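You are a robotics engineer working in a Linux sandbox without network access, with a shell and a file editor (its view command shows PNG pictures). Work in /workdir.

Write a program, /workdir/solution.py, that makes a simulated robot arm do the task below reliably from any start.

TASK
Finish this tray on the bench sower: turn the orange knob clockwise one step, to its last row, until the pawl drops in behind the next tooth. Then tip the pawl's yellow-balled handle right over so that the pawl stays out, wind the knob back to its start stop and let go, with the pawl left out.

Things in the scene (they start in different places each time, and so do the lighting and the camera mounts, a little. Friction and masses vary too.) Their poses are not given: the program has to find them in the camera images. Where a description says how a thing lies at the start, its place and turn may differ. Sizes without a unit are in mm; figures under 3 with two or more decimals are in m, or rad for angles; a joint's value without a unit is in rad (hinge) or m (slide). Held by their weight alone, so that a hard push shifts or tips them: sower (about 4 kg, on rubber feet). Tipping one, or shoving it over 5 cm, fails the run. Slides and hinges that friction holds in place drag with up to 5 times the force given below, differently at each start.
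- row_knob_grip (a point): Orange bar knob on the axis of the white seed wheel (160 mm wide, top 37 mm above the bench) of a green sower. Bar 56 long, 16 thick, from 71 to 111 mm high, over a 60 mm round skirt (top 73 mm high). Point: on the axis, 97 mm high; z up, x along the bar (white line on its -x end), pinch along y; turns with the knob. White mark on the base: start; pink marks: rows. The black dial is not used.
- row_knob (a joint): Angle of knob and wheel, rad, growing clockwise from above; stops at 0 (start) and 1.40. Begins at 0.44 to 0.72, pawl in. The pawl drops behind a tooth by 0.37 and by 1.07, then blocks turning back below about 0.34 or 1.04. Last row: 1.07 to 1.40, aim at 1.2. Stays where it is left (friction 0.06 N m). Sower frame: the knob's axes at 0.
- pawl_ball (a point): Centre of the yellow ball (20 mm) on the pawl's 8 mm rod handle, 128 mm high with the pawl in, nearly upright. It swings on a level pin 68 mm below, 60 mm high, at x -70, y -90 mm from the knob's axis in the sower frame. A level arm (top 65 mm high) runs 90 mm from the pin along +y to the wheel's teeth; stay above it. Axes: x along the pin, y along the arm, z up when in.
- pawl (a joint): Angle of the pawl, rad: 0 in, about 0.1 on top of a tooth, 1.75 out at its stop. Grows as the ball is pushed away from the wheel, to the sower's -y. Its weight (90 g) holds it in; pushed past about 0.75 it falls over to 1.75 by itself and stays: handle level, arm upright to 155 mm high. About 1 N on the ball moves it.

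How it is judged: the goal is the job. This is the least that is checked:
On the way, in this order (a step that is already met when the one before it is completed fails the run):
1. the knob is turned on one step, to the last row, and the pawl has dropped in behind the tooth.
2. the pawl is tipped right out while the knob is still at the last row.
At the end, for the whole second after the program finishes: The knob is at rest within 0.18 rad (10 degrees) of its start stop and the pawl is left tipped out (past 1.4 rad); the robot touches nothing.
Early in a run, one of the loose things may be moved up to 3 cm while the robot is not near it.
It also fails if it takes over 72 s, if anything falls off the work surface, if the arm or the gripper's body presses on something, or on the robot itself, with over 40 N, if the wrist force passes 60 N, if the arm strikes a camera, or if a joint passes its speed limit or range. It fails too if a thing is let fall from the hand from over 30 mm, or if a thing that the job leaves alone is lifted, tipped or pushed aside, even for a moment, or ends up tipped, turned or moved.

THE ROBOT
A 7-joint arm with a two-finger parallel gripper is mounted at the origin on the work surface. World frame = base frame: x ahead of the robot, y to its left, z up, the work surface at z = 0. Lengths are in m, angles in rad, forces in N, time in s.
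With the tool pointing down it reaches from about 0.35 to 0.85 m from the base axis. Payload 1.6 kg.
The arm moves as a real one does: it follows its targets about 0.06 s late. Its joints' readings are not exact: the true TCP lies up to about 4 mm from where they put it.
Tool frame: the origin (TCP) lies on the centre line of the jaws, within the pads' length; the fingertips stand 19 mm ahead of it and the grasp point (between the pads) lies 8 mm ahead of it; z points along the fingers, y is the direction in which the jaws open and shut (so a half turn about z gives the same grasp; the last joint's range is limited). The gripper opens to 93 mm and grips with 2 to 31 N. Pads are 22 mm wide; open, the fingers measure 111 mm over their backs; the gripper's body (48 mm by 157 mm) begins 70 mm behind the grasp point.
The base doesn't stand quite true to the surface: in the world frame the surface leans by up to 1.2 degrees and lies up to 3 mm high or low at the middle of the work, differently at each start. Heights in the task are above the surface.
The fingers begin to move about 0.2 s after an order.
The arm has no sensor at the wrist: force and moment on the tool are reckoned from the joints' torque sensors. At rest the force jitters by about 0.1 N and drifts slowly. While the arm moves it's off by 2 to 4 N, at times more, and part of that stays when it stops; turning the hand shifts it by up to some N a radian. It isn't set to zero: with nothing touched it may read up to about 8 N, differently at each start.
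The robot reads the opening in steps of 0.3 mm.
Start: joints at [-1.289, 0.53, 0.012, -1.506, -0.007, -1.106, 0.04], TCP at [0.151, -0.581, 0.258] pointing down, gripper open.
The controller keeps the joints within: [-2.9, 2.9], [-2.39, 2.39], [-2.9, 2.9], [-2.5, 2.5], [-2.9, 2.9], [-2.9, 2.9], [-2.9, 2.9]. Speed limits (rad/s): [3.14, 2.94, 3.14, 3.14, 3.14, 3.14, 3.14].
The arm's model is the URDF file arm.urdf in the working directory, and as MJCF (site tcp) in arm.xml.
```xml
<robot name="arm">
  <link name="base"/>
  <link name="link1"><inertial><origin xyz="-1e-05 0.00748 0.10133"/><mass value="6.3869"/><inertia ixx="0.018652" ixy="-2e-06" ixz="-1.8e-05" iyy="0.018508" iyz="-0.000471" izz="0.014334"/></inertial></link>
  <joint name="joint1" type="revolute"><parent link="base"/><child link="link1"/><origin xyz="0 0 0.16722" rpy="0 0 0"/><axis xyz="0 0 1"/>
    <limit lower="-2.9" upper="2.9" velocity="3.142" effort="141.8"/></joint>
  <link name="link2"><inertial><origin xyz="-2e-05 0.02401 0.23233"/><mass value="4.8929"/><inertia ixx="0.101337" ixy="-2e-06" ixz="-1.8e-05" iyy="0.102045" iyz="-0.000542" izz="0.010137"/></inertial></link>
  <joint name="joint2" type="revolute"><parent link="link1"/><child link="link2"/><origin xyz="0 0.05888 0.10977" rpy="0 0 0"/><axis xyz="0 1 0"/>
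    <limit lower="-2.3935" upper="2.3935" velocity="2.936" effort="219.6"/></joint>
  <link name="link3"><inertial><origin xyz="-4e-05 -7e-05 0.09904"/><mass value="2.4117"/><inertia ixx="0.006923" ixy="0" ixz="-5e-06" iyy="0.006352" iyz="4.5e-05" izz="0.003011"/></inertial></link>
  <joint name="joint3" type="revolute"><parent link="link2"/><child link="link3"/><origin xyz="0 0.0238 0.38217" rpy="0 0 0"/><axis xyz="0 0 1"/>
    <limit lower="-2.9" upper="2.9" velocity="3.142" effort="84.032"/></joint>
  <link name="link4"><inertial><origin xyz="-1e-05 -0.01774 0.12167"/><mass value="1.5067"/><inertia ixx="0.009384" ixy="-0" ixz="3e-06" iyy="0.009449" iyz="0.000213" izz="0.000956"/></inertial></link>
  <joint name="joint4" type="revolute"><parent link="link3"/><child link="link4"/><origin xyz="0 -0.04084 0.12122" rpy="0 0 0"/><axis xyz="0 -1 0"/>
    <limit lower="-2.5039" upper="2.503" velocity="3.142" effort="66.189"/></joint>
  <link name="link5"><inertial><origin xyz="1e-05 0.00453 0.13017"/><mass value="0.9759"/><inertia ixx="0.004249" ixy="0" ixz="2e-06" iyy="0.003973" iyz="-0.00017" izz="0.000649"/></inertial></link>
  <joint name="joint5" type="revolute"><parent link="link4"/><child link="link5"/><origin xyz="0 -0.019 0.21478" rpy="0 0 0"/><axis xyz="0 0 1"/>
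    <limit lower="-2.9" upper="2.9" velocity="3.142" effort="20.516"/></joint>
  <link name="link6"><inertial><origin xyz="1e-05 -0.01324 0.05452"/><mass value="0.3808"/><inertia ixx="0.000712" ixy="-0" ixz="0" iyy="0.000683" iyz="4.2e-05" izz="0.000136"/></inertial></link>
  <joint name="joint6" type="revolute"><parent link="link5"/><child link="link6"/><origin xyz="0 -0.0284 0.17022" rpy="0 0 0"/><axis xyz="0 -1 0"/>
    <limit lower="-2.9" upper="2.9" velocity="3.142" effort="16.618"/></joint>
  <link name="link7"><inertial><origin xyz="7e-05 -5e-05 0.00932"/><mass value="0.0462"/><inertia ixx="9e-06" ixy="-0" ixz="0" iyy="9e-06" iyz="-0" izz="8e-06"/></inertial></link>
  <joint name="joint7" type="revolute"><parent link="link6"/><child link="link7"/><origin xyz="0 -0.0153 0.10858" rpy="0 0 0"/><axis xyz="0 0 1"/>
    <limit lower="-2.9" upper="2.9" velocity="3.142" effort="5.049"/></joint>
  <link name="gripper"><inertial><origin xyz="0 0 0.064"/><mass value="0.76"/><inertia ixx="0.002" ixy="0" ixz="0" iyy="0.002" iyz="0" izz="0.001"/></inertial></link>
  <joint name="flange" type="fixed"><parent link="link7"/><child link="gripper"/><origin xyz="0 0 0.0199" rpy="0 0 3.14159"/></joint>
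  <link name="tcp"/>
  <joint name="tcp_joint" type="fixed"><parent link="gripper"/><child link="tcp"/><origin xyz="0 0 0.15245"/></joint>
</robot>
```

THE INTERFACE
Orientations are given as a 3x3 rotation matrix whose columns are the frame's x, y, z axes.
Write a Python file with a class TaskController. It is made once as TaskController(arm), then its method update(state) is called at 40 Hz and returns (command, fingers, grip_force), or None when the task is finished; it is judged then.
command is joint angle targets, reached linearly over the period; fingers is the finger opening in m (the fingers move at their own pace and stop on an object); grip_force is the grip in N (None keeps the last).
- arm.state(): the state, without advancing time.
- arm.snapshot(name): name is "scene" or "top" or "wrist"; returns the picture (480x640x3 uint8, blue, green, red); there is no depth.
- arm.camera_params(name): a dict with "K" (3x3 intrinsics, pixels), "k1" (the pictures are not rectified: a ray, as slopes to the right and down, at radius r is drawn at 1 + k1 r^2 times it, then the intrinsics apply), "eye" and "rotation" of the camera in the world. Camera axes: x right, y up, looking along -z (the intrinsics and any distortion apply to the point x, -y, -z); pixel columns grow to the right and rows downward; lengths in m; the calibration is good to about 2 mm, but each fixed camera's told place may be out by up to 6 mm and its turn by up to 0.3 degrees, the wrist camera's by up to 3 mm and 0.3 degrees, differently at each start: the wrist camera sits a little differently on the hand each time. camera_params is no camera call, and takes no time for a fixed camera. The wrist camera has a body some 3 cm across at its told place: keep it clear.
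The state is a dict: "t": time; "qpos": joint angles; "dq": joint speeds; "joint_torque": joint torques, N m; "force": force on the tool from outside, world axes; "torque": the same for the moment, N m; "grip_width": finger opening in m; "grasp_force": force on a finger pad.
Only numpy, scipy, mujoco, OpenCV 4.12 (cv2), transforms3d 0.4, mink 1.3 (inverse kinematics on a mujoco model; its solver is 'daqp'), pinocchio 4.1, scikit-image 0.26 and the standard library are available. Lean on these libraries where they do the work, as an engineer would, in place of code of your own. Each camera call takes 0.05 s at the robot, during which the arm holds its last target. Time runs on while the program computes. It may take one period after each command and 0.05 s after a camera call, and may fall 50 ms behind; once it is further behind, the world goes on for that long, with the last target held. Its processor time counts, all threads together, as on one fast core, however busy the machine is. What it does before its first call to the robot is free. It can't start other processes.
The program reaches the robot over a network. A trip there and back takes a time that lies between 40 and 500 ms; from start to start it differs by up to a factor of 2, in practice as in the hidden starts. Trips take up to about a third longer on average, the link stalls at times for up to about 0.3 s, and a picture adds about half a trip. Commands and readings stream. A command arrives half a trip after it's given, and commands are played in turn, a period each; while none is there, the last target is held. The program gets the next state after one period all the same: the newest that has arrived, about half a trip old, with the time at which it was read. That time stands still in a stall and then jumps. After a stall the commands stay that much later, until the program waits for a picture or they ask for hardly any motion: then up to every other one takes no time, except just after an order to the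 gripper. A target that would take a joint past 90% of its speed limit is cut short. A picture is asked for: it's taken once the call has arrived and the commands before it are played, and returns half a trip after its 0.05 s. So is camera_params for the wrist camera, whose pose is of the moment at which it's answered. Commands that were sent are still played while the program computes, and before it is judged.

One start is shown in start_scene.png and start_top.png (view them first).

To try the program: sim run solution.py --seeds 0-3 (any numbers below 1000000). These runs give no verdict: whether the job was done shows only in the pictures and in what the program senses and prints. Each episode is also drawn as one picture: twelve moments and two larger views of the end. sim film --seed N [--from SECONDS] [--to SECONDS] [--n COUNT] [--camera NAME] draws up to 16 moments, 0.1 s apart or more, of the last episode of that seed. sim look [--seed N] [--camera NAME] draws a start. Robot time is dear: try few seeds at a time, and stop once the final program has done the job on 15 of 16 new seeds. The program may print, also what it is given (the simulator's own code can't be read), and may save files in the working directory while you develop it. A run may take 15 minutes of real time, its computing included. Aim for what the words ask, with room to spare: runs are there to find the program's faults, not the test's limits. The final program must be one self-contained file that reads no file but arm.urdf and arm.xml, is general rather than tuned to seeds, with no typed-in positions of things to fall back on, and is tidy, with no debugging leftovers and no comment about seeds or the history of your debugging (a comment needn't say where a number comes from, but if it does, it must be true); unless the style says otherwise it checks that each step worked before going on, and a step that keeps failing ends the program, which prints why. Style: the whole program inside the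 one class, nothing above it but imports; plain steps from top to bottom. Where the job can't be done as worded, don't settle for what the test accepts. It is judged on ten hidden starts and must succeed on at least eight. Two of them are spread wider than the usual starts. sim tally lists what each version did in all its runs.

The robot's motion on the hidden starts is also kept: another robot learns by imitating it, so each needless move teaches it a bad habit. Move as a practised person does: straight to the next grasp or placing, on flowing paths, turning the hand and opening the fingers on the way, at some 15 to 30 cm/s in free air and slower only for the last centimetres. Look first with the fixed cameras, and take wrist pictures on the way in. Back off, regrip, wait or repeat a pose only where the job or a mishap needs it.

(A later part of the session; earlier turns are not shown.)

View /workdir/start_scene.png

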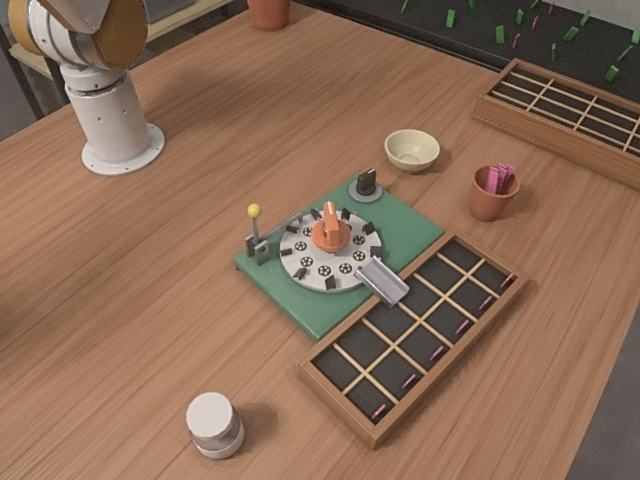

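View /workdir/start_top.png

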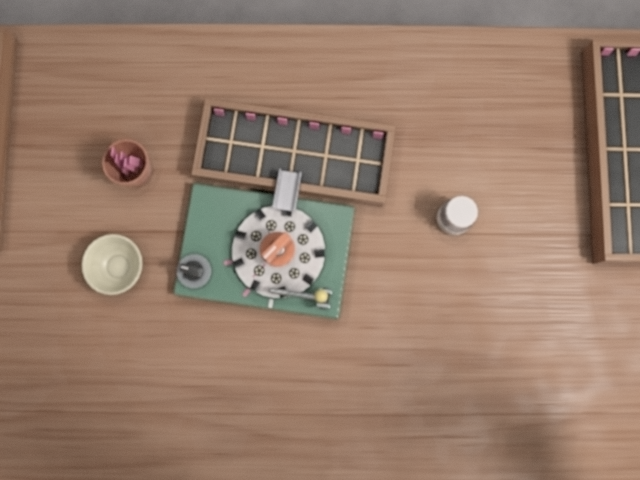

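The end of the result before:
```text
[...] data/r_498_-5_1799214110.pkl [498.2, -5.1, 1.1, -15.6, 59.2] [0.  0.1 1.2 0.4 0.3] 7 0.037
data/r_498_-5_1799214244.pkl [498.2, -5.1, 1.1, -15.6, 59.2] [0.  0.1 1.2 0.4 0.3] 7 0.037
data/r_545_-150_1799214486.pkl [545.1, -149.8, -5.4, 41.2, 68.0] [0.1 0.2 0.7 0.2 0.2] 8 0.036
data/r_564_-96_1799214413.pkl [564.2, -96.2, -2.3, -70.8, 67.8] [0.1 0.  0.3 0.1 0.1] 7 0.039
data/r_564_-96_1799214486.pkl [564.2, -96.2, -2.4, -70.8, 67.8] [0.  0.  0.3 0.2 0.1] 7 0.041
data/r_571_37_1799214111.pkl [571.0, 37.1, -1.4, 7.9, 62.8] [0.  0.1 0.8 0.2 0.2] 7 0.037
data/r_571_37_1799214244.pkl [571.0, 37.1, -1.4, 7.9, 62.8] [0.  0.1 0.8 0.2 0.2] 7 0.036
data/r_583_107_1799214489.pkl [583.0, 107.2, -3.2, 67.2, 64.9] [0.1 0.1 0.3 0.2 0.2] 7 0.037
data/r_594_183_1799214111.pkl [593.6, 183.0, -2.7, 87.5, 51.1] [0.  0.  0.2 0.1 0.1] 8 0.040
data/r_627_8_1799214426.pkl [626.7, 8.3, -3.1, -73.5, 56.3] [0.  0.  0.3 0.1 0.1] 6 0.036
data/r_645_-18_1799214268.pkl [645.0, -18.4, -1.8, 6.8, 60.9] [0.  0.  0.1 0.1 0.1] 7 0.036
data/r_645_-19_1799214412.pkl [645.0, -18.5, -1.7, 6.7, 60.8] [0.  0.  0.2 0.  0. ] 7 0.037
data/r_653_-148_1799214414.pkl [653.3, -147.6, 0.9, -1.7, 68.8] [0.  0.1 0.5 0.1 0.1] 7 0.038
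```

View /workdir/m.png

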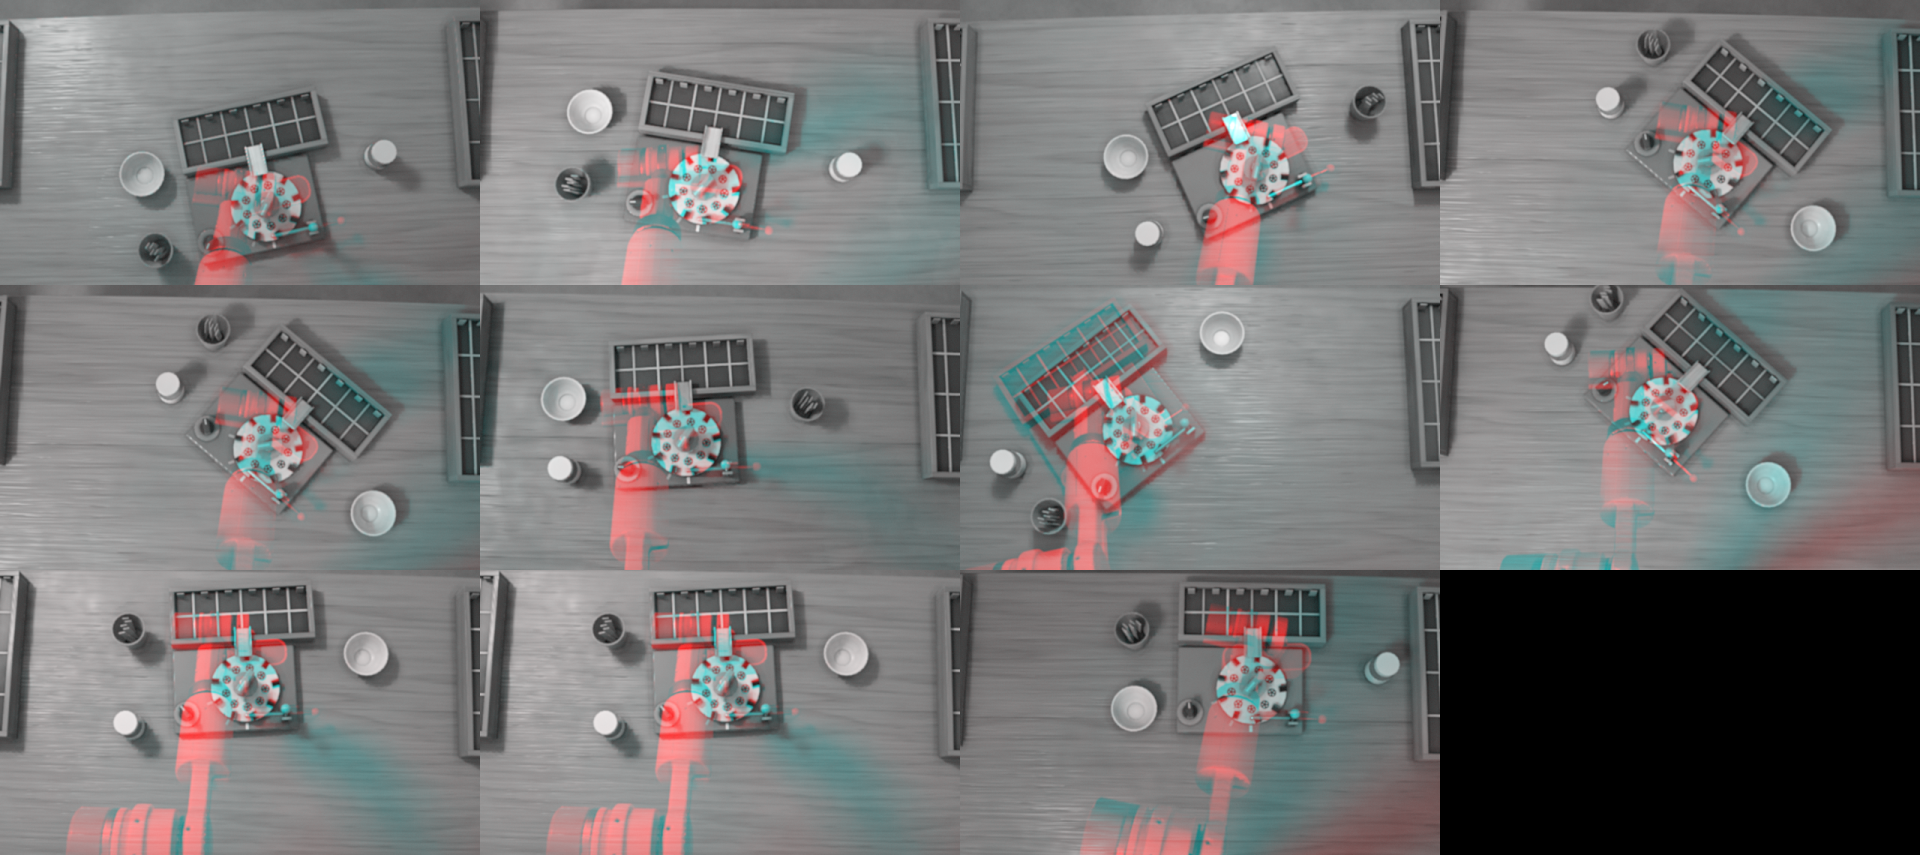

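```bash
cd /workdir; cat solution.py dev/wrap.txt > dev/inject.py; cat >> dev/inject.py <<'E'

B2=TaskController
class TaskController(B2):
    n=0
    def find_sower(self):
        super().find_sower()
        a=self.sower_origin[0]*1000
        self.sower_origin=self.sower_origin+[.033*np.cos(a),.033*np.sin(a),0]; self.sower_yaw+=0.1*np.sign(np.sin(a))
    def move(self,*legs,**k):
        if len(legs)==6 and self.n==0 and self.sower_yaw<0:
            self.n=1; legs=[(l[0]+[0,0,.045*(0<i<4),0],l[1],l[2]) for i,l in enumerate(legs)]; print('missing on purpose')
        return super().move(*legs,**k)
E
sim run dev/inject.py --seeds 41,18,42 | grep -v drawn
```

```bash
cd /workdir; cat solution.py; awk 'length>115' solution.py
```

```text
seed 41: ran (16.47 s)
  peaks (forces smoothed over 0.04 s; joint_speed as a share of its limit): {'wrist_N': 9.23, 'joint_speed': 0.29}
  printed:
    t 4.02 measure True [ 0.583   0.1077 -0.0036] shift [16.4 22.9 -3.6] yaw 0.674 d 0.074 knob 0.653
    t 5.91 pawl -0.125 w 16.1
    t 7.09 pawl -0.12 w 16.1
    t 11.65 pawl 1.55 w 16.1
    Done: the pawl is tipped out and the knob is back at its start stop.
    END knob -0.004 axis moved [ 1.1 -1.6  1.3]
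    t 15.14 pawl 1.555 w 37.9
    /workdir/data/r_583_108_1799214629.pkl
seed 18: ran (22.13 s)
  peaks (forces smoothed over 0.04 s; joint_speed as a share of its limit): {'wrist_N': 6.09, 'joint_speed': 0.29}
  printed:
    t 4.42 measure True [0.6124 0.1384 0.002 ] shift [ 0.3 30.7  2. ] yaw -0.595 d 0.112 knob 0.618
    t 6.32 pawl -0.1 w 15.8
    t 7.58 pawl -0.1 w 15.8
    missing on purpose
    t 12.27 pawl -0.1 w 15.8
    t 16.97 pawl 1.835 w 15.8
    Done: the pawl is tipped out and the knob is back at its start stop.
    END knob -0.010 axis moved [-0.3 -0.  -0.3]
    t 20.78 pawl 1.83 w 37.9
    /workdir/data/r_612_138_1799214631.pkl
seed 42: ran (16.63 s)
  peaks (forces smoothed over 0.04 s; joint_speed as a share of its limit): {'wrist_N': 5.38, 'joint_speed': 0.29}
  printed:
    t 3.98 measure True [0.58   0.0873 0.0021] shift [  5.  -29.4   2.1] yaw 0.644 d -0.112 knob 0.461
    t 5.75 pawl 0.035 w 15.8
    t 7.22 pawl 0.03 w 15.8
    t 11.93 pawl 1.765 w 15.8
    Done: the pawl is tipped out and the knob is back at its start stop.
    END knob 0.002 axis moved [ 0.1 -0.2  0.1]
    t 15.30 pawl 1.765 w 37.9
    /workdir/data/r_580_87_1799214629.pkl
3 run
```

```text
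import cv2
import mink
import mujoco
import numpy as np
from scipy.optimize import least_squares
from scipy.spatial.transform import Rotation


class TaskController:
    """Turns the sower's knob to its last row, tips the pawl out and winds the knob back.

    The hand always points down, so a pose is (x, y, z, yaw) of the TCP. Steps that move
    the arm are generators that yield one command per period.
    """

    PERIOD = 0.025
    FAST, NEAR, SLOW, CREEP = 0.28, 0.18, 0.10, 0.028   # hand speeds, m/s
    TURN_LENGTH = 0.2                       # a radian of turning takes as long as this much travel
    BLEND = 0.45                            # time over which the speed changes, s

    # The sower, in its own frame.
    WHEEL_TOP = 0.037
    CELL_COUNT, CELL_RING, CELL_RADIUS = 9, 0.0471, 0.010
    SKIRT_RADIUS, KNOB_MIDDLE = 0.030, 0.085
    BAR_THICKNESS = 0.016
    PIN = np.array([-0.070, -0.090, 0.060])
    BALL = np.array([-0.070, -0.085, 0.128])
    BALL_RADIUS = 0.010
    FIRST_ROW, LAST_ROW = 0.58, 1.22        # knob angles
    PAWL_LIFTED, PAWL_TIPS = 0.06, 0.6      # pawl angles: resting on a tooth; beyond this it rests only out
    STOP_MOMENT, JAM_MOMENT = 0.3, 1.8      # N m

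    # The hand.
    GRASP_HEIGHT, CLEAR_HEIGHT = 0.111, 0.145       # TCP on the bar and above it
    OPEN, SHUT, GRIP_FORCE = 0.038, 0.003, 30.0
    PUSH_REACH = 0.021                              # from the TCP to a ball that the pads' sides touch
    PAD_HALF_WIDTH, PAD_END = 0.0095, 0.017         # visible edges of a pad, tool frame

    class Failure(Exception):
        """A step that did not work, with the reason."""

    def __init__(self, arm):
        cv2.setNumThreads(1)
        self.arm = arm
        model = mujoco.MjModel.from_xml_path("arm.xml")
        self.measured = mink.Configuration(model)
        self.target = mink.Configuration(model)
        self.tool_task = mink.FrameTask("tcp", "site", position_cost=1.0, orientation_cost=0.3)
        self.elbow_task = mink.PostureTask(model, cost=[0, 0, 1e-3, 0, 0, 0, 0])
        self.elbow_task.set_target(np.zeros(model.nq))
        self.steps = self.job()

    def update(self, state):
        self.state = state
        try:
            return next(self.steps, None)
        except self.Failure as failure:
            print(f"Stopped: {failure}.")
            return None

    # ------------------------------------------------------------------ the job

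    def job(self):
        self.target.update(self.state["qpos"])
        self.pose = self.hand_pose()
        self.fingers = self.state["grip_width"]

        self.calibrate_wrist_camera()
        self.find_sower()
        yield from self.take_knob()
        yield from self.turn_to_last_row()
        yield from self.tip_pawl_and_take_knob()
        yield from self.wind_back()
        yield from self.release()
        yield from self.move((self.on_knob(self.CLEAR_HEIGHT + 0.02), self.NEAR, self.OPEN))
        print("Done: the pawl is tipped out and the knob is back at its start stop.")

    def find_sower(self):
        """Rough place and yaw of the sower, from the knob and the ball in a fixed camera."""
        for name in ("top", "scene", "top"):
            found = self.knob_and_ball(*self.look(name))
            if found is not None:
                knob, ball = found
                self.set_sower(np.r_[knob[:2], 0.0], ball)
                return
        raise self.Failure("the fixed cameras do not show the knob and the yellow ball")

    def take_knob(self):
        """Measure the sower with the wrist camera on the way in, then pinch the bar."""
        for height in (0.22, 0.25, 0.28):
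            view = self.sower_pose(-0.046, -0.029, height, self.FIRST_ROW)
            yield from self.move((view, self.FAST, self.OPEN), blend=0.8)
            if not self.measure_sower(*self.look("wrist")):
                trouble = "the wrist camera does not show the seed wheel and the yellow ball"
                continue
            yield from self.move(*self.legs_onto_knob())
            if (yield from self.grip()):
                return
            trouble = "the fingers do not close flat on the knob's bar"
            yield from self.release()
            yield from self.move((self.on_knob(height), self.NEAR, self.OPEN))
        raise self.Failure(trouble)

    def turn_to_last_row(self):
        """The pawl has dropped in when its ball is back where it stood before the turn."""
        before = self.pawl_angle("scene")
        for goal in (self.LAST_ROW, self.LAST_ROW + 0.1):
            yield from self.turn_knob((goal, self.NEAR))
            after = self.pawl_angle("scene")
            if not self.holds_bar() or self.hand_angle() < self.LAST_ROW - 0.07:
                continue
            if before is None or after is None:
                print("The ball is hidden: only the knob's angle says that the pawl has dropped in.")
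                return
            if after - before < self.PAWL_LIFTED:
                return
        raise self.Failure("the knob is not at the last row with the pawl dropped in")

    def tip_pawl_and_take_knob(self):
        """Sweep the ball over with the shut fingers and loop round the raised arm to the knob."""
        angle = self.knob_angle
        lane = self.BALL[0] - self.PUSH_REACH * np.cos(angle)
        for _ in range(3):
            yield from self.release()
            yield from self.move(
                (self.on_knob(self.CLEAR_HEIGHT), self.NEAR, self.OPEN),
                (self.sower_pose(lane, -0.038, 0.136, angle), self.NEAR, self.SHUT),
                (self.sower_pose(lane, -0.148, 0.116, angle), self.SLOW, self.SHUT),
                (self.sower_pose(-0.012, -0.130, 0.130, angle), self.NEAR, self.OPEN),
                *self.legs_onto_knob())
            if not (yield from self.grip()):
                raise self.Failure("the fingers do not close flat on the bar at the last row")
            pawl = self.pawl_angle("scene")
            if pawl is None:
                pawl = self.pawl_angle("top")
            if pawl is None:
                print("The ball is hidden: only winding back can tell that the pawl is out.")
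                return
            if pawl > self.PAWL_TIPS:
                return
        raise self.Failure("the pawl does not stay out")

    def wind_back(self):
        """Wind back, slowly at the end, until the start stop loads the wrist or prises the pads apart."""
        width, moments, drag = self.state["grip_width"], [], []
        for command in self.turn_knob((0.03, self.NEAR), (-0.15, self.CREEP)):
            yield command
            moments.append(self.moment())
            if self.hand_angle() > 0.03:
                drag = moments[-20:]
            elif (np.median(moments[-4:]) < np.median(drag) - self.STOP_MOMENT
                  or self.state["grip_width"] > width + 0.0008):
                self.knob_angle = self.sower_yaw - self.pose[3]
                return
        raise self.Failure("the knob's start stop was not felt")

    # ------------------------------------------------------------------ the knob in the hand

    def legs_onto_knob(self):
        return ((self.on_knob(self.CLEAR_HEIGHT), self.NEAR, self.OPEN),
                (self.on_knob(self.GRASP_HEIGHT), self.SLOW, self.OPEN))

    def grip(self):
        self.fingers = 0.0
        return (yield from self.wait_for(self.holds_bar, 2.5))

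    def release(self):
        self.fingers = self.OPEN
        if not (yield from self.wait_for(lambda: self.state["grip_width"] > self.BAR_THICKNESS + 0.004, 2.5)):
            raise self.Failure("the fingers do not open")

    def turn_knob(self, *stages):
        """Turn the held knob through stages of (angle, speed); give up if it jams on the way."""
        self.knob_angle = stages[-1][0]
        legs = [(self.sower_pose(0.0, 0.0, self.GRASP_HEIGHT, angle), speed, self.fingers)
                for angle, speed in stages]
        moments = [self.moment()]
        for command in self.move(*legs):
            yield command
            moments.append(self.moment())
            jammed = abs(np.median(moments[-4:]) - moments[0]) > self.JAM_MOMENT or not self.holds_bar()
            if jammed and self.hand_angle() > 0.1:
                raise self.Failure(f"the knob jams at {self.hand_angle():.2f} rad")

    def holds_bar(self):
        return (abs(self.state["grip_width"] - self.BAR_THICKNESS) < 0.002
                and self.state["grasp_force"] > 0.4 * self.GRIP_FORCE)

    def hand_angle(self):
        """The knob angle that the hand's measured yaw stands for."""
        return self.sower_yaw - self.hand_pose()[3]

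    def moment(self):
        return self.state["torque"][2]

    # ------------------------------------------------------------------ motion

    def sower_pose(self, x, y, z, knob_angle):
        """Hand pose at a point of the sower frame, lined up with the bar at that angle."""
        return np.r_[self.sower_point([x, y, z]), self.sower_yaw - knob_angle]

    def sower_point(self, point):
        return self.sower_origin + Rotation.from_euler("z", self.sower_yaw).apply(point)

    def on_knob(self, height):
        return self.sower_pose(0.0, 0.0, height, self.knob_angle)

    def tool_frame(self):
        self.measured.update(self.state["qpos"])
        frame = self.measured.get_transform_frame_to_world("tcp", "site")
        return frame.translation(), frame.rotation().as_matrix()

    def hand_pose(self):
        position, axes = self.tool_frame()
        return np.r_[position, np.arctan2(axes[1, 0], axes[0, 0])]

    def command(self, pose):
        self.pose = pose
        turn = mink.SO3.from_rpy_radians(np.pi, 0.0, pose[3])
        self.tool_task.set_target(mink.SE3.from_rotation_and_translation(turn, pose[:3]))
        for _ in range(2):
            step = mink.solve_ik(self.target, [self.tool_task, self.elbow_task], 1.0, "daqp", 1e-6)
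            self.target.integrate_inplace(step, 1.0)
        return self.target.q, self.fingers, self.GRIP_FORCE

    def move(self, *legs, blend=BLEND):
        """One flowing motion through legs of (pose, speed, finger opening), corners rounded."""
        poses = np.array([self.pose] + [leg[0] for leg in legs])
        change = np.diff(poses, axis=0)
        lengths = np.maximum(np.linalg.norm(change[:, :3], axis=1), self.TURN_LENGTH * np.abs(change[:, 3]))
        arrivals = np.r_[0.0, np.cumsum(lengths / [leg[1] for leg in legs])]
        half = round(blend / 2 / self.PERIOD)
        window = np.hanning(2 * half + 1) / half
        lags = np.arange(-half, half + 1) * self.PERIOD
        for t in np.arange(lags[2], arrivals[-1] + lags[-1], self.PERIOD):
            self.fingers = legs[np.searchsorted(arrivals[1:-1], t)][2]
            yield self.command(np.array([np.interp(t + lags, arrivals, c) @ window for c in poses.T]))

    def wait_for(self, condition, timeout):
        """Hold still until the condition is met; tells whether it was."""
        for _ in range(round(timeout / self.PERIOD)):
            yield self.command(self.pose)
            if condition():
                return True
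        return False

    # ------------------------------------------------------------------ vision

    def calibrate_wrist_camera(self):
        """The camera's seat on the hand: the told one, shifted to fit the pads' outlines."""
        told = self.arm.camera_params("wrist")
        position, axes = self.tool_frame()
        self.seat = dict(told, eye=axes.T @ (told["eye"] - position), rotation=axes.T @ told["rotation"])

        picture = cv2.GaussianBlur(np.float32(self.arm.snapshot("wrist")), (0, 0), 0.8)
        redness = picture[..., 2] - picture[..., 1]     # high on the bench, nil on the pads
        gradient = cv2.merge([cv2.Sobel(redness, -1, 1, 0), cv2.Sobel(redness, -1, 0, 1)])
        shifts = np.mgrid[-18:18.1:0.5, -18:18.1:0.5].reshape(2, -1).T
        x, y, z = self.PAD_HALF_WIDTH, self.state["grip_width"] / 2, self.PAD_END
        tips, seen = [], []
        for side in (-1, 1):
            outline = np.array([[x, y + 0.003, z], [x, y, z], [-x, y, z], [-x, y, z - 0.02]])
            corners = self.project(self.seat, outline * [1, side, 1])
            contrast = 0.0
            for a, b in zip(corners, corners[1:]):
                outward = (b - a)[::-1] * [-side, side] / np.linalg.norm(b - a)
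                samples = np.float32(np.linspace(a, b, 14)[1:-1] + shifts[:, None])
                contrast += cv2.remap(gradient, samples, None, cv2.INTER_LINEAR).mean(axis=1) @ outward
            tips.append([0.0, side * y, z])
            seen.append(self.project(self.seat, tips[-1])[0] + shifts[contrast.argmax()])
        fit = least_squares(lambda shift: (self.project(self.seat, tips - shift) - seen).ravel(),
                            np.zeros(3), x_scale=1e-3)
        if np.abs(fit.x).max() < 0.005 and np.abs(fit.fun).max() < 2.5:
            self.seat["eye"] = self.seat["eye"] + fit.x

    def look(self, name):
        """A picture and the parameters of the camera that took it."""
        picture = self.arm.snapshot(name)
        self.state = self.arm.state()
        if name != "wrist":
            return picture, self.arm.camera_params(name)
        position, axes = self.tool_frame()
        return picture, dict(self.seat, eye=position + axes @ self.seat["eye"],
                             rotation=axes @ self.seat["rotation"])

    def set_sower(self, origin, ball):
        self.sower_origin = origin
        self.sower_yaw = np.angle(complex(*(ball - origin)[:2]) / complex(*self.BALL[:2]))

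    def knob_and_ball(self, picture, camera):
        """An orange patch on the white wheel and a yellow one at the ball's distance, or None."""
        knobs = self.patches(self.orange(picture), camera, self.KNOB_MIDDLE, self.SKIRT_RADIUS)
        knobs = [knob for knob in knobs if self.on_wheel(picture, camera, knob)]
        balls = self.patches(self.yellow(picture), camera, self.BALL[2], self.BALL_RADIUS)

        def misfit(pair):
            return abs(np.linalg.norm((pair[0] - pair[1])[:2]) - np.linalg.norm(self.BALL[:2]))

        best = min(((knob, ball) for knob in knobs for ball in balls), key=misfit, default=None)
        return best if best is not None and misfit(best) < 0.015 else None

    def on_wheel(self, picture, camera, point):
        """Whether the picture is colourless all round the point, as the wheel is."""
        bearings = np.linspace(0, 2 * np.pi, 60)
        circle = point[:2] + 0.062 * np.c_[np.cos(bearings), np.sin(bearings)]
        pixels = self.project(camera, np.c_[circle, np.full(len(circle), self.WHEEL_TOP)])
        samples = cv2.remap(picture, np.float32(pixels[None]), None, cv2.INTER_LINEAR,
                            borderMode=cv2.BORDER_REPLICATE)
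        return np.median(cv2.cvtColor(samples, cv2.COLOR_BGR2HSV)[..., 1]) < 50

    def measure_sower(self, picture, camera):
        """Fit the ring of seed cells for the knob's axis, height and angle; the ball gives the yaw."""
        found = self.knob_and_ball(picture, camera)
        if found is None:
            return False
        knob, ball = found
        cells = self.seed_cells(picture, camera)
        cells = cells[np.abs(np.linalg.norm(cells - knob[:2], axis=1) - self.CELL_RING) < 0.012]
        if len(cells) < 4:
            return False
        ring = least_squares(lambda c: np.linalg.norm(cells - c[:2], axis=1) - c[2],
                             np.r_[knob[:2], self.CELL_RING], x_scale=1e-3)
        # The cells were placed at their nominal height: the ring's size tells the true one.
        eye = camera["eye"]
        wheel = eye + (np.r_[ring.x[:2], self.WHEEL_TOP] - eye) * self.CELL_RING / ring.x[2]
        origin = wheel - [0.0, 0.0, self.WHEEL_TOP]
        if np.abs(ring.fun).max() > 0.001 or abs(origin[2]) > 0.018:
            return False
        self.set_sower(origin, ball + (ball - eye) * origin[2] / (ball - eye)[2])

        # One cell lies under the bar's -x end, and the knob is within half a pitch of the first row.
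        bearings = np.angle((cells - ring.x[:2]) @ [1, 1j])
        turns = self.sower_yaw + np.pi - self.FIRST_ROW - bearings
        self.knob_angle = self.FIRST_ROW + np.angle(np.exp(1j * self.CELL_COUNT * turns).sum()) / self.CELL_COUNT
        return True

    def seed_cells(self, picture, camera):
        """Centres (x, y) of the dark discs that are seen whole on the wheel."""
        value = cv2.GaussianBlur(picture, (0, 0), 0.8).max(axis=2)
        surround = cv2.morphologyEx(value, cv2.MORPH_CLOSE, np.ones((45, 45), np.uint8))
        centres = np.empty((0, 2))
        for level in (0.68, 0.56, 0.80):    # shadow calls for a lower level, glare for a higher one
            dark = np.uint8(value < level * surround)
            for contour in cv2.findContours(dark, cv2.RETR_LIST, cv2.CHAIN_APPROX_NONE)[0]:
                if not 45 < len(contour) < 200:
                    continue
                rim = self.back_project(camera, contour, self.WHEEL_TOP)[:, :2]
                scaled = np.float32(rim / self.CELL_RADIUS)
                radius = cv2.minEnclosingCircle(scaled)[1]
                is_disc = 0.85 < radius < 1.15 and cv2.contourArea(scaled) > 0.85 * np.pi * radius ** 2
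                if is_disc and np.all(np.linalg.norm(centres - rim.mean(axis=0), axis=1) > self.CELL_RADIUS):
                    centres = np.vstack([centres, rim.mean(axis=0)])
        return centres

    def pawl_angle(self, name):
        """The pawl's angle, from where a fixed camera sees the ball on its arc; None if hidden."""
        picture, camera = self.look(name)
        angles = np.arange(-0.4, 2.3, 0.005)
        arc = self.sower_point(self.PIN + Rotation.from_euler("x", angles[:, None]).apply(self.BALL - self.PIN))
        track = self.project(camera, arc)
        radius = camera["K"][0, 0] * self.BALL_RADIUS / np.linalg.norm(arc.mean(axis=0) - camera["eye"])
        for centre, area in self.blobs(self.yellow(picture)):
            distances = np.linalg.norm(track - centre, axis=1)
            if distances.min() < 2 * radius and 0.4 < area / (np.pi * radius ** 2) < 2.0:
                return angles[distances.argmin()]
        return None

    def patches(self, mask, camera, height, radius):
        """World centres of the mask's patches that have about that radius at that height."""
        found = []
        for centre, area in self.blobs(mask):
            point = self.back_project(camera, centre, height)[0]
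            depth = (camera["eye"] - point) @ camera["rotation"][:, 2]
            if 0.35 < area / (np.pi * (camera["K"][0, 0] * radius / depth) ** 2) < 2.0:
                found.append(point)
        return found

    @staticmethod
    def orange(picture):
        hsv = cv2.cvtColor(cv2.GaussianBlur(picture, (0, 0), 1.0), cv2.COLOR_BGR2HSV)
        return cv2.inRange(hsv, (2, 65, 60), (17, 255, 255))

    @staticmethod
    def yellow(picture):
        """By strength rather than hue: where green meets brown, the blend has a yellow hue too."""
        blue, green, red = cv2.split(cv2.GaussianBlur(np.float32(picture), (0, 0), 1.0))
        strength = np.minimum(red, green) - blue - 0.5 * np.maximum(red - green, 0)
        return np.uint8(strength > 0.19 * green.mean())

    @staticmethod
    def blobs(mask):
        """Pixel centre and area of each roundish patch of the mask, largest first."""
        mask = cv2.morphologyEx(mask, cv2.MORPH_OPEN, cv2.getStructuringElement(cv2.MORPH_ELLIPSE, (5, 5)))
        found = []
        for contour in cv2.findContours(mask, cv2.RETR_LIST, cv2.CHAIN_APPROX_SIMPLE)[0]:
            area = -cv2.contourArea(contour, oriented=True)     # negative for a hole
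            if area > max(25, 0.45 * np.pi * cv2.minEnclosingCircle(contour)[1] ** 2):
                hull = cv2.moments(cv2.convexHull(contour))
                found.append((np.array([hull["m10"], hull["m01"]]) / hull["m00"], hull["m00"]))
        return sorted(found, key=lambda blob: -blob[1])

    @staticmethod
    def project(camera, points):
        local = (np.atleast_2d(points) - camera["eye"]) @ camera["rotation"]
        slopes = local[:, :2] / local[:, 2:] * [-1, 1]
        slopes *= 1 + camera["k1"] * (slopes ** 2).sum(axis=1, keepdims=True)
        return slopes * np.diag(camera["K"])[:2] + camera["K"][:2, 2]

    @staticmethod
    def back_project(camera, pixels, height):
        """Where the rays through the pixels meet the level plane at that height."""
        slopes = cv2.undistortPoints(np.float64(pixels).reshape(-1, 1, 2), camera["K"],
                                     np.array([camera["k1"], 0, 0, 0]))[:, 0]
        rays = np.c_[slopes * [1, -1], -np.ones(len(slopes))] @ camera["rotation"].T
        return camera["eye"] + rays * (height - camera["eye"][2]) / rays[:, 2:]
```

```bash
cd /workdir; python3 - <<'E'
s=open('solution.py').read()
def rep(a,b):
    global s
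    assert s.count(a)==1,a
    s=s.replace(a,b)
rep('''    class Failure(Exception):
        """A step that did not work, with the reason."""

''','')
s=s.replace("self.Failure","RuntimeError")
rep('''    the arm are generators that yield one command per period.
''','''    the arm are generators that yield one command per period. A step that fails raises a
    RuntimeError, which ends the program with its reason.
''')
rep('''    PAWL_LIFTED, PAWL_TIPS = 0.06, 0.6      # pawl angles: resting on a tooth; beyond this it rests only out
''','''    PAWL_LIFTED = 0.06                      # a pawl raised by more rests on a tooth
    PAWL_TIPPED = 0.6                       # a free pawl seen beyond this lies at its outer stop
''')
rep("self.PAWL_TIPS","self.PAWL_TIPPED")
open('solution.py','w').write(s)
import pickle,glob,numpy as np
w=[];n=0
for f in glob.glob('data/r_*'):
    D=pickle.load(open(f,'rb'));t=np.array([l[0]['t'] for l in D['log']])
    P=[p for p in D['pics'] if p[0]=='pic']
    w+=[p[4]['t']-p[3] for p in P]
    p=[p for p in P if p[1]=='wrist'][1];i=np.searchsorted(t,p[3],'right')-1
    print(np.abs(p[4]['qpos']-D['log'][i][1]).max().round(4),round(p[4]['t']-p[3],2),np.sort(np.diff(t))[-1].round(2),end=' | ')
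print('\n',len(w),np.percentile(w,[0,5,50,95,100]))
E
```

```text
0.001 0.3 0.57 | 0.0008 0.18 0.29 | 0.0013 0.37 0.39 | 0.0009 0.14 0.32 | 0.001 0.3 0.57 | 0.0011 0.13 0.37 | 0.0011 0.15 0.36 | 0.0011 0.17 0.41 | 0.0014 0.38 0.42 | 0.001 0.17 0.38 | 0.0013 0.36 0.38 | 0.0011 0.19 0.4 | 0.0009 0.14 0.33 | 0.001 0.17 0.38 | 0.0013 0.15 0.37 | 0.0011 0.19 0.4 | 0.0011 0.17 0.41 | 
 170 [0.1167  0.125   0.16665 0.25    0.375  ]
```

```bash
cd /workdir; sim run solution.py --seeds 1000-1007 | tee dev/f1.txt
cat > dev/ends.py <<'E'
import re,sys,cv2,numpy as np
F=re.findall(r'/workdir/pics/\S+png',open(sys.argv[1]).read());t=[cv2.resize(cv2.imread(f)[675:],None,fx=.8,fy=.8,interpolation=cv2.INTER_AREA) for f in F]
cv2.imwrite('m.png',np.vstack([np.hstack(t[k:k+2]) for k in range(0,len(t),2)]))
E
python3 dev/ends.py dev/f1.txt
```

View /workdir/m.png

```text
seed 1000: ran (15.81 s)
  peaks (forces smoothed over 0.04 s; joint_speed as a share of its limit): {'wrist_N': 6.81, 'joint_speed': 0.29}
  printed:
    Done: the pawl is tipped out and the knob is back at its start stop.
seed 1001: ran (14.77 s)
  peaks (forces smoothed over 0.04 s; joint_speed as a share of its limit): {'wrist_N': 10.68, 'joint_speed': 0.3}
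  printed:
    Done: the pawl is tipped out and the knob is back at its start stop.
seed 1002: ran (15.45 s)
  peaks (forces smoothed over 0.04 s; joint_speed as a share of its limit): {'wrist_N': 10.56, 'joint_speed': 0.3}
  printed:
    Done: the pawl is tipped out and the knob is back at its start stop.
seed 1003: ran (15.04 s)
  peaks (forces smoothed over 0.04 s; joint_speed as a share of its limit): {'wrist_N': 5.77, 'joint_speed': 0.29}
  printed:
    Done: the pawl is tipped out and the knob is back at its start stop.
seed 1004: ran (15.4 s)
  peaks (forces smoothed over 0.04 s; joint_speed as a share of its limit): {'wrist_N': 6.47, 'joint_speed': 0.29}
  printed:
    Done: the pawl is tipped out and the knob is back at its start stop.
seed 1005: ran (15.93 s)
  peaks (forces smoothed over 0.04 s; joint_speed as a share of its limit): {'wrist_N': 7.52, 'joint_speed': 0.29}
  printed:
    Done: the pawl is tipped out and the knob is back at its start stop.
seed 1006: ran (16.11 s)
  peaks (forces smoothed over 0.04 s; joint_speed as a share of its limit): {'wrist_N': 7.79, 'joint_speed': 0.29}
  printed:
    Done: the pawl is tipped out and the knob is back at its start stop.
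seed 1007: ran (15.78 s)
  peaks (forces smoothed over 0.04 s; joint_speed as a share of its limit): {'wrist_N': 5.08, 'joint_speed': 0.29}
  printed:
    Done: the pawl is tipped out and the knob is back at its start stop.
seed 1000 drawn, picture: /workdir/pics/film_31_1000.png
seed 1001 drawn, picture: /workdir/pics/film_31_1001.png
seed 1002 drawn, picture: /workdir/pics/film_31_1002.png
seed 1003 drawn, picture: /workdir/pics/film_31_1003.png
seed 1004 drawn, picture: /workdir/pics/film_31_1004.png
seed 1005 drawn, picture: /workdir/pics/film_31_1005.png
seed 1006 drawn, picture: /workdir/pics/film_31_1006.png
seed 1007 drawn, picture: /workdir/pics/film_31_1007.png
8 run
```

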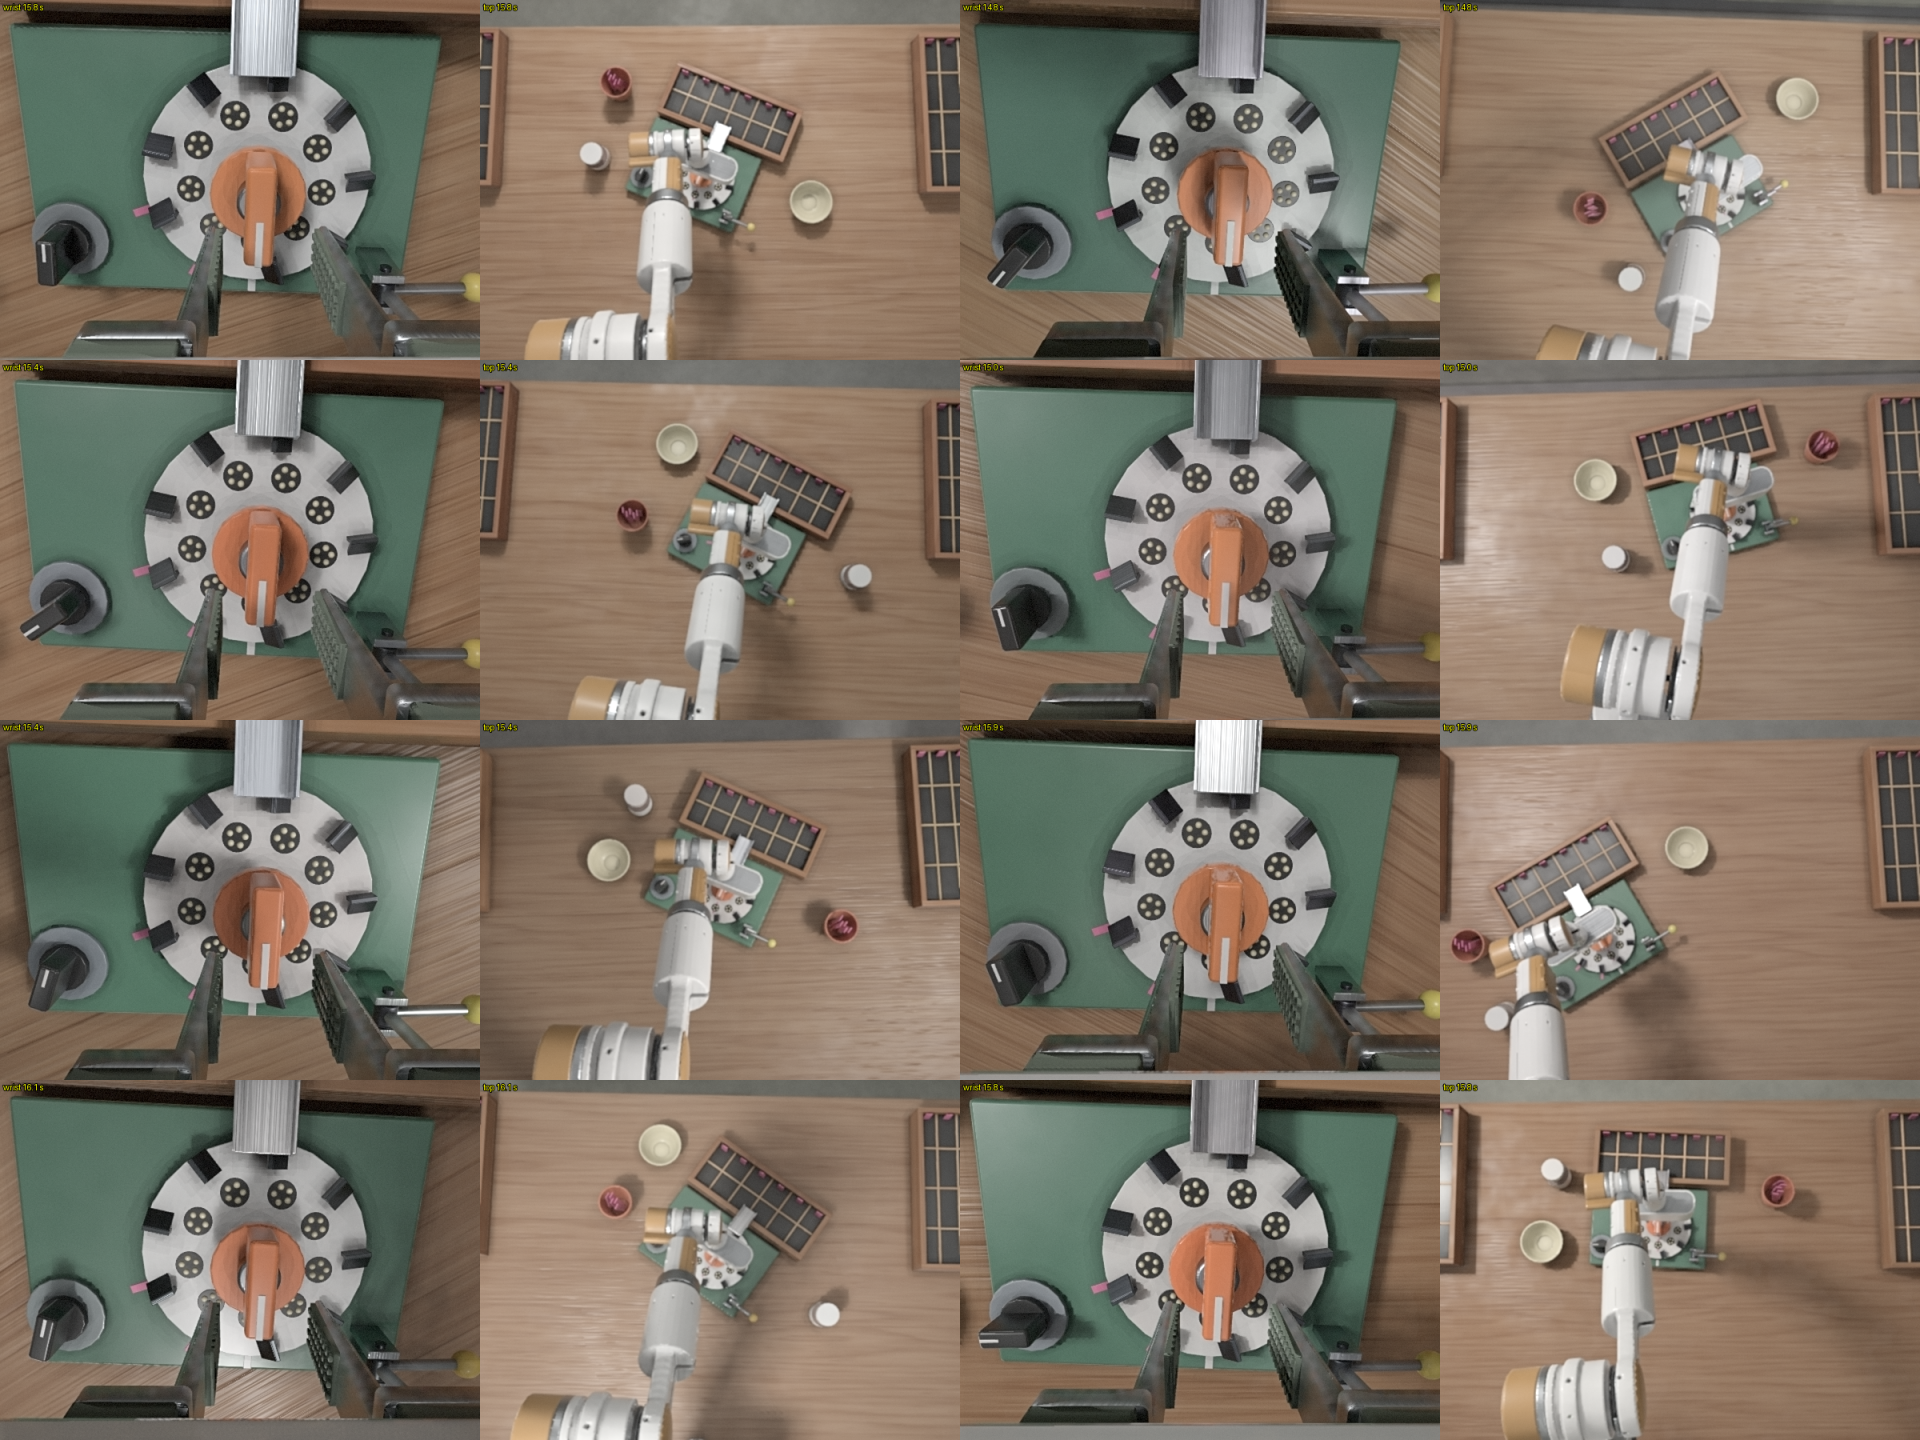

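```bash
cd /workdir; sim run solution.py --seeds 1008-1015 > dev/f2.txt; grep -v drawn dev/f2.txt; python3 dev/ends.py dev/f2.txt; sim tally
```

View /workdir/m.png

```text
seed 1008: ran (16.23 s)
  peaks (forces smoothed over 0.04 s; joint_speed as a share of its limit): {'wrist_N': 6.49, 'joint_speed': 0.29}
  printed:
    Done: the pawl is tipped out and the knob is back at its start stop.
seed 1009: ran (15.84 s)
  peaks (forces smoothed over 0.04 s; joint_speed as a share of its limit): {'wrist_N': 6.47, 'joint_speed': 0.3}
  printed:
    Done: the pawl is tipped out and the knob is back at its start stop.
seed 1010: ran (16.08 s)
  peaks (forces smoothed over 0.04 s; joint_speed as a share of its limit): {'wrist_N': 4.54, 'joint_speed': 0.29}
  printed:
    Done: the pawl is tipped out and the knob is back at its start stop.
seed 1011: ran (15.57 s)
  peaks (forces smoothed over 0.04 s; joint_speed as a share of its limit): {'wrist_N': 7.93, 'joint_speed': 0.29}
  printed:
    Done: the pawl is tipped out and the knob is back at its start stop.
seed 1012: ran (15.69 s)
  peaks (forces smoothed over 0.04 s; joint_speed as a share of its limit): {'wrist_N': 7.07, 'joint_speed': 0.29}
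  printed:
    Done: the pawl is tipped out and the knob is back at its start stop.
seed 1013: ran (15.77 s)
  peaks (forces smoothed over 0.04 s; joint_speed as a share of its limit): {'wrist_N': 12.85, 'joint_speed': 0.29}
  printed:
    Done: the pawl is tipped out and the knob is back at its start stop.
seed 1014: ran (15.53 s)
  peaks (forces smoothed over 0.04 s; joint_speed as a share of its limit): {'wrist_N': 4.35, 'joint_speed': 0.29}
  printed:
    Done: the pawl is tipped out and the knob is back at its start stop.
seed 1015: ran (16.76 s)
  peaks (forces smoothed over 0.04 s; joint_speed as a share of its limit): {'wrist_N': 7.79, 'joint_speed': 0.29}
  printed:
    Done: the pawl is tipped out and the knob is back at its start stop.
8 run
version 1, dev/probe.py: 2 runs, on seeds 0-1; peak wrist force 0 N, highest fall 0 mm, largest shift of a thing to be left alone 0 mm
version 2, dev/probe2.py: 3 runs, on seeds 0-2; peak wrist force 1 N, highest fall 0 mm, largest shift of a thing to be left alone 0 mm
version 3, dev/logged.py: 3 runs, on seeds 0-2; peak wrist force 16 N, highest fall 0 mm, largest shift of a thing to be left alone 0 mm
version 4, dev/logged.py: 3 runs, on seeds 0,2-3; peak wrist force 7 N, highest fall 0 mm, largest shift of a thing to be left alone 0 mm
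version 5, dev/logged.py: 1 runs, on seeds 3; peak wrist force 6 N, highest fall 0 mm, largest shift of a thing to be left alone 0 mm
version 6, dev/logged.py: 5 runs, on seeds 3,43,49,51,55; peak wrist force 11 N, highest fall 0 mm, largest shift of a thing to be left alone 0 mm
version 7, dev/logged.py: 3 runs, on seeds 41,51,75; peak wrist force 52 N, highest fall 0 mm, largest shift of a thing to be left alone 0 mm
version 8, dev/inject.py: 3 runs, on seeds 18,41-42; peak wrist force 9 N, highest fall 0 mm, largest shift of a thing to be left alone 0 mm
version 9, solution.py as it stands: 16 runs, on seeds 1000-1015; peak wrist force 13 N, highest fall 0 mm, largest shift of a thing to be left alone 0 mm
```

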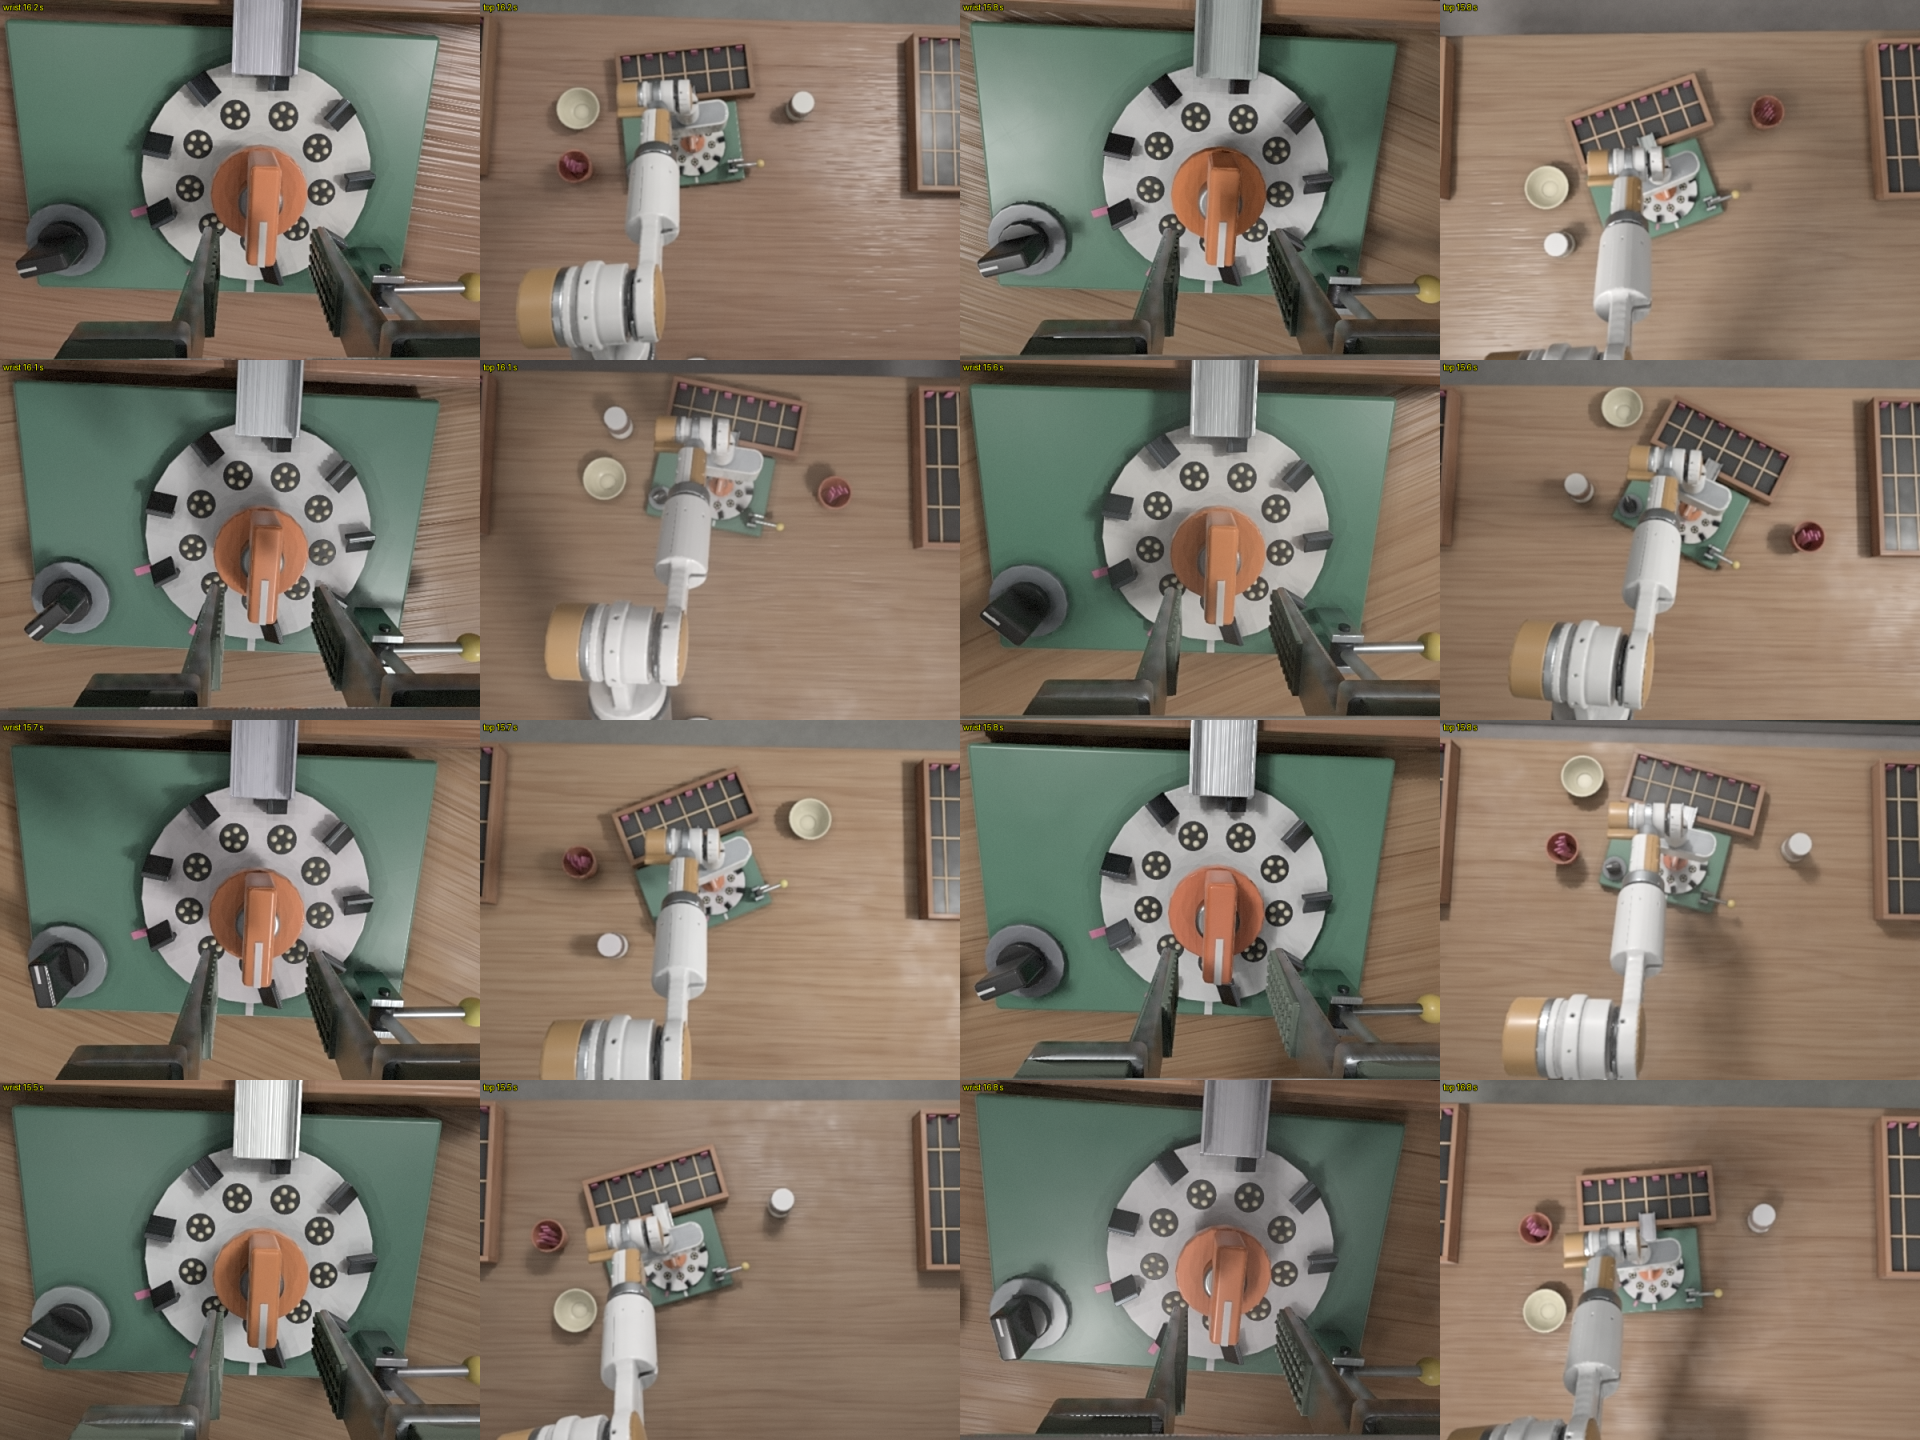

